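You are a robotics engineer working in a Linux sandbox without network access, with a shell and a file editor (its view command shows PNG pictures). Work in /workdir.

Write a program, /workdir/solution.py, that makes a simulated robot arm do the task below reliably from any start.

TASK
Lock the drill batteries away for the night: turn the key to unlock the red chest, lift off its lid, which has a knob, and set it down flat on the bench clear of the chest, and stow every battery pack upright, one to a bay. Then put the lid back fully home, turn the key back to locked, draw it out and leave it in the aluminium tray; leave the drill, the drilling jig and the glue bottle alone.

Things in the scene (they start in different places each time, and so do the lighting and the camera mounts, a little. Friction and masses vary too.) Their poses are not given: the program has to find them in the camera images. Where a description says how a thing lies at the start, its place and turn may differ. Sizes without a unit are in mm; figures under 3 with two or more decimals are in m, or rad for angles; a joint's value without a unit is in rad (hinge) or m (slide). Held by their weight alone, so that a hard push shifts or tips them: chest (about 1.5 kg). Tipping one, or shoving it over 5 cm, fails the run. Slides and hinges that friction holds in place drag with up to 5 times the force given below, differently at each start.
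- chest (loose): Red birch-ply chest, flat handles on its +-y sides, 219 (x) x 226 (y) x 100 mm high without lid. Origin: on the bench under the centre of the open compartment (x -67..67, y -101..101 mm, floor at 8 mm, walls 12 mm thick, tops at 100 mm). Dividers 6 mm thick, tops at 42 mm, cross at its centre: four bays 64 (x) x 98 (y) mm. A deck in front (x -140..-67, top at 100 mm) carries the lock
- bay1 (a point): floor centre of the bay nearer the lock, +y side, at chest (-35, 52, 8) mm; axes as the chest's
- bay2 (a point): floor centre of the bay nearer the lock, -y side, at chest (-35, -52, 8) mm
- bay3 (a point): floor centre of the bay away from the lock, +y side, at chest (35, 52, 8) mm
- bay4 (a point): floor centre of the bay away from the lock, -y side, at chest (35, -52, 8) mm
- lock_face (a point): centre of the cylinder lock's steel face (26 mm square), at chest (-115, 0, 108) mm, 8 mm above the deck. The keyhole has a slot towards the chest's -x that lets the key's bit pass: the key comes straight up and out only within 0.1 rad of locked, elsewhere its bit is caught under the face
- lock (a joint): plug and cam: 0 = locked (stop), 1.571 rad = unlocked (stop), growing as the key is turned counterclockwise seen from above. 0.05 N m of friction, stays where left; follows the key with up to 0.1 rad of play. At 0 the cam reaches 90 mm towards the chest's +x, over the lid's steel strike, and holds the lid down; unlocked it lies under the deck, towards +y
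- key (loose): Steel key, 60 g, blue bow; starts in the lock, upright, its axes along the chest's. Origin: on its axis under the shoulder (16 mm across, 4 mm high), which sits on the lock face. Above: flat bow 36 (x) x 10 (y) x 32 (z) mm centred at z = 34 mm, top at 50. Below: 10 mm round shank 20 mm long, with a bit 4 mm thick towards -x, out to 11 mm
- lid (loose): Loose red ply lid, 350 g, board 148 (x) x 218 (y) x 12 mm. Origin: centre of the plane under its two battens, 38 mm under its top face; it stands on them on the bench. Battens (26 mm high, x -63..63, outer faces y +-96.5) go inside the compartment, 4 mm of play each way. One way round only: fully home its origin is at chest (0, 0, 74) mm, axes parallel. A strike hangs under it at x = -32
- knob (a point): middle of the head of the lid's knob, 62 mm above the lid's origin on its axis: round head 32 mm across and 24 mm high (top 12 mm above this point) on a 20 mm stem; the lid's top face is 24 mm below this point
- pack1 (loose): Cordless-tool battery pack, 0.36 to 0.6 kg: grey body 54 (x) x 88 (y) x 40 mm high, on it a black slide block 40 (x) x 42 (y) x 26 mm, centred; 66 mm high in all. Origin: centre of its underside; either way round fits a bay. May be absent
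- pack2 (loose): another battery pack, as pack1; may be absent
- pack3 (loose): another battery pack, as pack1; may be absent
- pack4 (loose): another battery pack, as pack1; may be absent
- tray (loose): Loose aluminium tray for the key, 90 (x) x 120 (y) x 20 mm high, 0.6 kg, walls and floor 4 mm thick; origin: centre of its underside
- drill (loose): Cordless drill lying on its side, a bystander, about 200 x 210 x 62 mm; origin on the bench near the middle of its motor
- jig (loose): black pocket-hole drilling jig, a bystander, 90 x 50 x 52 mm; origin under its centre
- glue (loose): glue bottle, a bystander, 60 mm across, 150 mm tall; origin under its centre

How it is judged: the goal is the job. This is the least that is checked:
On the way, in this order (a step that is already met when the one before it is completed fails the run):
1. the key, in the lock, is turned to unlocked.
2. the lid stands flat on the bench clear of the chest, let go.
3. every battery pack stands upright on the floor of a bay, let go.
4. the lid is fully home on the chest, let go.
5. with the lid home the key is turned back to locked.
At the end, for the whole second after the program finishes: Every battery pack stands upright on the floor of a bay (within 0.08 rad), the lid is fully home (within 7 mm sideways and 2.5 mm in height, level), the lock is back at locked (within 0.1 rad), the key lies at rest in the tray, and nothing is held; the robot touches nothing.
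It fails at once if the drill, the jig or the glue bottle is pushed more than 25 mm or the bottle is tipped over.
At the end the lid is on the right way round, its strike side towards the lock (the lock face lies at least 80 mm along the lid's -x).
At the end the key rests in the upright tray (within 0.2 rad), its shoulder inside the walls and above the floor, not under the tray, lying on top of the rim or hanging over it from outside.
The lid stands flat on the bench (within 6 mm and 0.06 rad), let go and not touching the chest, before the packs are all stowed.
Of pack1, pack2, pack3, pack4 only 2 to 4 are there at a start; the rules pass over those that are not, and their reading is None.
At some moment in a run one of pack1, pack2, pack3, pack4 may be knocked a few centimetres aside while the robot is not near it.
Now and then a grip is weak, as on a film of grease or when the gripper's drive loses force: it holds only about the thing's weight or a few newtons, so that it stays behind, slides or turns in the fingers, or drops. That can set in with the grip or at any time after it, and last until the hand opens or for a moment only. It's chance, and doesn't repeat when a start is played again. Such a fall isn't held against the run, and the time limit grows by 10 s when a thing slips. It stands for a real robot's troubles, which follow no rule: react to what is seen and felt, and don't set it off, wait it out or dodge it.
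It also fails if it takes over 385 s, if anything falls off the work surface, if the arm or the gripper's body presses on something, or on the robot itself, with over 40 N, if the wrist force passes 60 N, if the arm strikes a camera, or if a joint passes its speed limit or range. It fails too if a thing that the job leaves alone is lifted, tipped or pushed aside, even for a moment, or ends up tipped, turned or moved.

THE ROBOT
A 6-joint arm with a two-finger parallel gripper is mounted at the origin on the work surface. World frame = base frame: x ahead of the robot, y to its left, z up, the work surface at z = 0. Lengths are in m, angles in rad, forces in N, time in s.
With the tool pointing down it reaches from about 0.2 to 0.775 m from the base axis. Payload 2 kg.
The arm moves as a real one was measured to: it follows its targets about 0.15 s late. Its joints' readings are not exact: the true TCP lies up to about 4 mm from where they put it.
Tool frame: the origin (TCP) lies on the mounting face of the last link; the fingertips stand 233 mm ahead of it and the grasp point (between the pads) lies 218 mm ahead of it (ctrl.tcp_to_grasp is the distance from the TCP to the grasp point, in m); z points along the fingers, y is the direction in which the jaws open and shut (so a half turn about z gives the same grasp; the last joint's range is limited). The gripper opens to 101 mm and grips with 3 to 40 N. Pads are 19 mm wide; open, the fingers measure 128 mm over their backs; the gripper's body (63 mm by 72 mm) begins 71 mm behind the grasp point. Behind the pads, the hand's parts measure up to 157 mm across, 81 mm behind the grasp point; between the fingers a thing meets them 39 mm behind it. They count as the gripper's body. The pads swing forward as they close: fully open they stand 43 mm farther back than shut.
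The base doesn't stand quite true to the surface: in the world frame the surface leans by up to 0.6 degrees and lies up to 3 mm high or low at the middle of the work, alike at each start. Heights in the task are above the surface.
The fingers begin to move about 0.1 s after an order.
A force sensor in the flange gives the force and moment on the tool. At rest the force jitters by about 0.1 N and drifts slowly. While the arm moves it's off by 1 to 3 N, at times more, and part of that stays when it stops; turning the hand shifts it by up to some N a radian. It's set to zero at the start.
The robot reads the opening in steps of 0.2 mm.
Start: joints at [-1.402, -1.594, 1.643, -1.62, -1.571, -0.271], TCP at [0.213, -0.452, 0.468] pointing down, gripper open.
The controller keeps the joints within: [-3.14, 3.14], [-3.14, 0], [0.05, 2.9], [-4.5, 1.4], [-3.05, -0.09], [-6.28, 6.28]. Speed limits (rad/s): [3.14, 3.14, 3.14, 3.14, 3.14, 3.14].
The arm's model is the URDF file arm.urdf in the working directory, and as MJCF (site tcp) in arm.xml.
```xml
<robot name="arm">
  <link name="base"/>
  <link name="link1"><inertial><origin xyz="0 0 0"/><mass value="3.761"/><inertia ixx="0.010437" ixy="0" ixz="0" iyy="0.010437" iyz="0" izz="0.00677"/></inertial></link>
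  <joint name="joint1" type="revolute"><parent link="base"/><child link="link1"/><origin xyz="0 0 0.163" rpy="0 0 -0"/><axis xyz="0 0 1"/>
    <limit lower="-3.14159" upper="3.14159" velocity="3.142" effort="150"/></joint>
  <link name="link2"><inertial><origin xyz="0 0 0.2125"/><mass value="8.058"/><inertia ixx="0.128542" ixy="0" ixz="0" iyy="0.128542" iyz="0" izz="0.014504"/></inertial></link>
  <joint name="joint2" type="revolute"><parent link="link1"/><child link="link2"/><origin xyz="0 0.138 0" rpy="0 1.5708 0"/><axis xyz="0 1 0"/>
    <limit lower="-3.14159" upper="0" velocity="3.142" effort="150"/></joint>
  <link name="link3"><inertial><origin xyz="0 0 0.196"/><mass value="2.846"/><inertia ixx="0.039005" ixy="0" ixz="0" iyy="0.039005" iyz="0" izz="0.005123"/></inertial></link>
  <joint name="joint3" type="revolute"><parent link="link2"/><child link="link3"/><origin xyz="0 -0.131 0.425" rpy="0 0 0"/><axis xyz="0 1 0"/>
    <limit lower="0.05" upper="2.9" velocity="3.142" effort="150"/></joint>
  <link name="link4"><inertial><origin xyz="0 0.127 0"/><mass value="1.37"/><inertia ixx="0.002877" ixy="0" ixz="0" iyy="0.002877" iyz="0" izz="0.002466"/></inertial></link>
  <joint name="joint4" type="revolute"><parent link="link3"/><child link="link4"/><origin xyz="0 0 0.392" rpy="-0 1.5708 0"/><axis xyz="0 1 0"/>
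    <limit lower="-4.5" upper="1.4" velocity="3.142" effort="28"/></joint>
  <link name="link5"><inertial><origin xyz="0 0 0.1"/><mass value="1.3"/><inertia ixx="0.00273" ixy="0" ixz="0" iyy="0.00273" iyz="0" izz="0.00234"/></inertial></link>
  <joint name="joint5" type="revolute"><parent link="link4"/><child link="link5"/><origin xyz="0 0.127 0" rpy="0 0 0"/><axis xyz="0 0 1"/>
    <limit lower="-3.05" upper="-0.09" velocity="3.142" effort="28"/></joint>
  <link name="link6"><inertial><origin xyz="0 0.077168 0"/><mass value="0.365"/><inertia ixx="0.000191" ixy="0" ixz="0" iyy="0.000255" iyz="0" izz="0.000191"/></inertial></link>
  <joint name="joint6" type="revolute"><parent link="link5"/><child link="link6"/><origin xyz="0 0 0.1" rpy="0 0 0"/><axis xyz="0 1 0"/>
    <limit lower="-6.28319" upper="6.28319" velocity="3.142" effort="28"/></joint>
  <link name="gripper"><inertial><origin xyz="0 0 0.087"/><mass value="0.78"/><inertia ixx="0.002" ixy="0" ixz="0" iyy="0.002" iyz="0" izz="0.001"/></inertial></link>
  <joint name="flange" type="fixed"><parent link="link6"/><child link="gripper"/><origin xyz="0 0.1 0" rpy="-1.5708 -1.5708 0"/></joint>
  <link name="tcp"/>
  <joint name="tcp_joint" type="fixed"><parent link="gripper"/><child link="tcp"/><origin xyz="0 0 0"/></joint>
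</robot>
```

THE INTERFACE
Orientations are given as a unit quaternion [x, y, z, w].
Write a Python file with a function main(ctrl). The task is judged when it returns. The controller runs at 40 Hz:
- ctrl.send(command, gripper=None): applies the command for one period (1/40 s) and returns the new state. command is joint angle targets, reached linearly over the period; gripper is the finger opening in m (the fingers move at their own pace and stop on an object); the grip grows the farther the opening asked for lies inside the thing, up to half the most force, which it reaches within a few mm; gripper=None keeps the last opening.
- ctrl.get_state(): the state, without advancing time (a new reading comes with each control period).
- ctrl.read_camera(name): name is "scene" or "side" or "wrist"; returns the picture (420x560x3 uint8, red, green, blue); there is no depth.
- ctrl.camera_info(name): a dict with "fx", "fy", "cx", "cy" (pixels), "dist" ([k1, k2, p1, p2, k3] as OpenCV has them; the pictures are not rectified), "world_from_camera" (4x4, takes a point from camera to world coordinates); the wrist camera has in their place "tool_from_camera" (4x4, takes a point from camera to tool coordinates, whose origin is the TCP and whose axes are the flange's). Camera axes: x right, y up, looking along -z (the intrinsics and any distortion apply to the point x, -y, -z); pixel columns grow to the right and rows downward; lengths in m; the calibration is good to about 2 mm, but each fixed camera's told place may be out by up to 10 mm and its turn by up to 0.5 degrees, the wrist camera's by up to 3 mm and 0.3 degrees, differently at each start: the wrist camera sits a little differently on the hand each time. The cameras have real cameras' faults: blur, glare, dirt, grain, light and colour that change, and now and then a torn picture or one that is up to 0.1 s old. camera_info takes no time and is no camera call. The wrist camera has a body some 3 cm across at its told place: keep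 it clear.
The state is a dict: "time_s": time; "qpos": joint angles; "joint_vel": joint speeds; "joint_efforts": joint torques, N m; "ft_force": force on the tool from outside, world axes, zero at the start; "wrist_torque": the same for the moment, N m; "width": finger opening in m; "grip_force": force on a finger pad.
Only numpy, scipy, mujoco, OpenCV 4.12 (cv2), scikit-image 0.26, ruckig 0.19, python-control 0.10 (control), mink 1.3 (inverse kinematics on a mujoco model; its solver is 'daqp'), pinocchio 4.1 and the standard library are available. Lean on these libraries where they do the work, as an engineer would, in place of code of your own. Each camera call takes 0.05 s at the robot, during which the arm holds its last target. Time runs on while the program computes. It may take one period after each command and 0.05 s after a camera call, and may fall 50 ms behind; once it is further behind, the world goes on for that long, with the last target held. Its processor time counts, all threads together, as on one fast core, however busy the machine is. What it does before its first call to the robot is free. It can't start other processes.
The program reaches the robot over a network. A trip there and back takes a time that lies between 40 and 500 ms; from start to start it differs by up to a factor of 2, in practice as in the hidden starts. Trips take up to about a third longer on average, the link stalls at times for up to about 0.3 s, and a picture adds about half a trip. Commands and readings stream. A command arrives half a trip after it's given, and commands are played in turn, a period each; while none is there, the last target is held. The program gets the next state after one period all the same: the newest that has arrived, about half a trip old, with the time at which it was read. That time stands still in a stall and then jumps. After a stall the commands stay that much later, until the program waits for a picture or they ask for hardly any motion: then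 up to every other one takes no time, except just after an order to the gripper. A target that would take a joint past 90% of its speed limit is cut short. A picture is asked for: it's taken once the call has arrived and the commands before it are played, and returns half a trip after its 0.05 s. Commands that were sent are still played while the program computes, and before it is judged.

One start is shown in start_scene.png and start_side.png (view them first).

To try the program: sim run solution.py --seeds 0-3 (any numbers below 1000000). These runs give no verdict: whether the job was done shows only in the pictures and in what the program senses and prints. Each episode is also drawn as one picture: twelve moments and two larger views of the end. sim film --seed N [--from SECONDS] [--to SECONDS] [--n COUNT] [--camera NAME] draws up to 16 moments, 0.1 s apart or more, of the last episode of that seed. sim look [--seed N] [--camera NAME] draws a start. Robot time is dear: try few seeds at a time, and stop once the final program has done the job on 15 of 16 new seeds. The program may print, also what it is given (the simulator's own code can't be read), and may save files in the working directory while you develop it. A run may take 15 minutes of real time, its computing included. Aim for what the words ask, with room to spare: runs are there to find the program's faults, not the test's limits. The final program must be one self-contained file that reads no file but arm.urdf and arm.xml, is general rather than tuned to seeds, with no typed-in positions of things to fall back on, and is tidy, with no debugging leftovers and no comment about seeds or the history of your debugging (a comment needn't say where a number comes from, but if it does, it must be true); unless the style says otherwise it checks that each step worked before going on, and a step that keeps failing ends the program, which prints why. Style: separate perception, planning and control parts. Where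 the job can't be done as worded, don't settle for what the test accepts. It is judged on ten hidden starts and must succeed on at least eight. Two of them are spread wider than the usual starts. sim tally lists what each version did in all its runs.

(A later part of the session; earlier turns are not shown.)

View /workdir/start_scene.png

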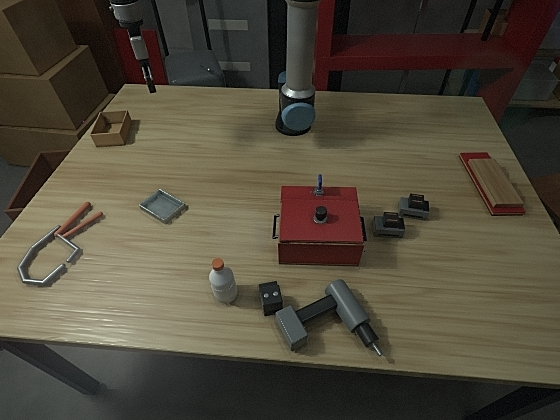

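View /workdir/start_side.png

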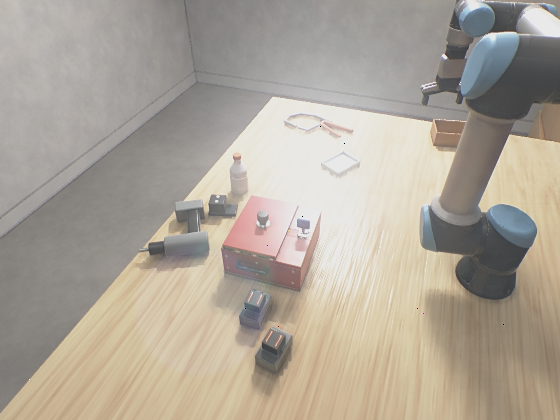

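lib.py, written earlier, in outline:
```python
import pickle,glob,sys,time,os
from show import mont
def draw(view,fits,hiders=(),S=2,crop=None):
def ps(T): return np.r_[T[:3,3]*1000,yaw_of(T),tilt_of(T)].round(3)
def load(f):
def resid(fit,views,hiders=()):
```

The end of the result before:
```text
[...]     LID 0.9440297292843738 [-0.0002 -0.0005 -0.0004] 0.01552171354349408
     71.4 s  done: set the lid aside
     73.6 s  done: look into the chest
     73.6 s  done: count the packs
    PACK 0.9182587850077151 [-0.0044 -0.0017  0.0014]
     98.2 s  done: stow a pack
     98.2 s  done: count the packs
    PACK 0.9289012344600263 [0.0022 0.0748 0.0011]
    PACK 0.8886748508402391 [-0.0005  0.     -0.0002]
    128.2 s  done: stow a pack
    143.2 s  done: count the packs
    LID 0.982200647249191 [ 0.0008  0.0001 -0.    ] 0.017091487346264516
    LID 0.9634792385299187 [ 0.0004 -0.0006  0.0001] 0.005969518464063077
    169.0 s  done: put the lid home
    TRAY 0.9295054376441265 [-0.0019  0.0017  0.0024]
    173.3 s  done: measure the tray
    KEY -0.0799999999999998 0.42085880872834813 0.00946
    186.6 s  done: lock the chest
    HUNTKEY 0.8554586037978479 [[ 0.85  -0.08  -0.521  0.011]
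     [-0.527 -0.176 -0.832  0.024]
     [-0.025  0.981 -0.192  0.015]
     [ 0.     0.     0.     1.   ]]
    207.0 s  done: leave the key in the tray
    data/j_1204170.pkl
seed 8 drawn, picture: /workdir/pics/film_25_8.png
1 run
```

```bash
cd /workdir; grep -h "INSPECT\|SHORT" inj_a.log inj_c.log n8.log | cut -c1-50| paste - - -; python - <<'E'
from lib import *
I=[]
for f in ('data/j_1205408.pkl','data/j_1192016.pkl','data/j_1176642.pkl','data/j_1204170.pkl'):
    r,V,T=loadj(f); I.append(V[-1].image); tr=r['tr']; F=np.linalg.norm(tr[:,1:4],axis=1); print(f,sorted(set(tr[F>22,0].astype(int).tolist())))
r,V,T=loadj('data/j_1192016.pkl'); print(T[15:22]); I+=[V[17].image]
tr=r['tr']; print(tr[(tr[:,0]>50)&(tr[:,0]<54)][::8,[0,3,7,8]])
r,V,T=loadj('data/j_1205408.pkl'); T=np.array(T); I+=[V[np.argmin(abs(T-t))].image for t in (178,196)]
r,V,T=loadj('data/j_1176642.pkl'); T=np.array(T); I+=[V[np.argmin(abs(T-t))].image for t in (103,)]
mont(I,4)
E
```

View /workdir/m.png

View /workdir/pics/film_23_7.png

```text
    INSPECT [-0.5 -0.5 -4.8] 0.015	    INSPECT [-0.7 -0.6  0.1] 0.015	    INSPECT [-0.7 -0.5  0.1] 0.013
    SHORT -2.2 9.223219603300095	    INSPECT [-1.  -0.5  0.6] 0.003	    INSPECT [-0.1 -0.4  1.4] 0.007
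    SHORT -1.5 8.786782622337341	    INSPECT [-0.7 -0.5  1.6] 0.002	    INSPECT [ 0.2 -0.2  2.6] 0.007
    SHORT -1.3 9.885050654411316	    INSPECT [0.3 0.2 0.2] 0.008	    INSPECT [-0.1 -0.3  0.6] 0.011
    SHORT -0.0 10.749339759349823	    SHORT -3.0 12.654409672218208	    INSPECT [-0.6 -0.1  0.2] 0.012
    INSPECT [-0.5 -0.2  0.3] 0.012	    SHORT -1.5 9.390151351690292	    INSPECT [1.1 0.2 2.2] 0.017
    INSPECT [1.2 0.4 2.8] 0.014	    INSPECT [1.2 0.1 2.7] 0.015	    INSPECT [1.  0.3 3.3] 0.008
    SHORT -0.7 8.36400032043457	    INSPECT [ 1.1 -0.1  0.6] 0.007	    INSPECT [ 0.9  0.1 -3.6] 0.026
    INSPECT [-0.2  0.8 -1.2] 0.013	    INSPECT [-0.3  0.7 -1. ] 0.003	    SHORT 1.0 9.84732761979103
    SHORT -3.0 9.99747410416603	    INSPECT [ 0.1 -0.4  0.2] 0.014	    INSPECT [ 0.1 -0.5  0.4] 0.008
    SHORT -2.1 9.239048659801483	    INSPECT [0.2 0.3 1.3] 0.007	    INSPECT [0.5 0.2 1.5] 0.01
    SHORT -1.1 8.577182739973068	    INSPECT [0.2 0.5 1.6] 0.003	    INSPECT [0.3 0.4 2.1] 0.004
    SHORT -0.4 10.112050473690033	    INSPECT [1.  0.3 0.1] 0.008	    INSPECT [0.5 0.3 0.1] 0.011
    SHORT -0.3 11.09228253364563	    SHORT -3.0 9.995229989290237	
data/j_1205408.pkl [73, 199]
data/j_1192016.pkl [56, 78, 231]
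data/j_1176642.pkl [69]
data/j_1204170.pkl [65]
[47.4, 49.1, 54.6, 60.6, 62.2, 67.8, 71.0]
[[50.0583  1.3749  0.0875  0.    ]
 [50.2333 -0.0301  0.0643  0.    ]
 [50.4417  0.9777  0.052   0.    ]
 [50.5917 -0.4673  0.052   0.    ]
 [50.85    0.2651  0.052   0.    ]
 [51.0083  0.4764  0.052   0.    ]
 [51.225   0.1581  0.052   0.    ]
 [51.425   0.7085  0.052   0.    ]
 [51.65   -0.3712  0.052   0.    ]
 [51.85    0.2537  0.052   0.    ]
 [51.9667  0.1519  0.052   0.    ]
 [52.2417  0.3863  0.052   0.    ]
 [52.45   -0.161   0.052   0.    ]
 [52.6083  0.2552  0.052   0.    ]
 [52.8417 -0.0952  0.0333  0.    ]
 [53.025   2.2593  0.0312 18.6773]
 [53.2417  2.1745  0.0312 18.6775]
 [53.45    0.2368  0.0312 18.5997]
 [53.65   -2.1616  0.0312 18.3191]
 [53.8    -4.0349  0.0312 19.7799]]
```

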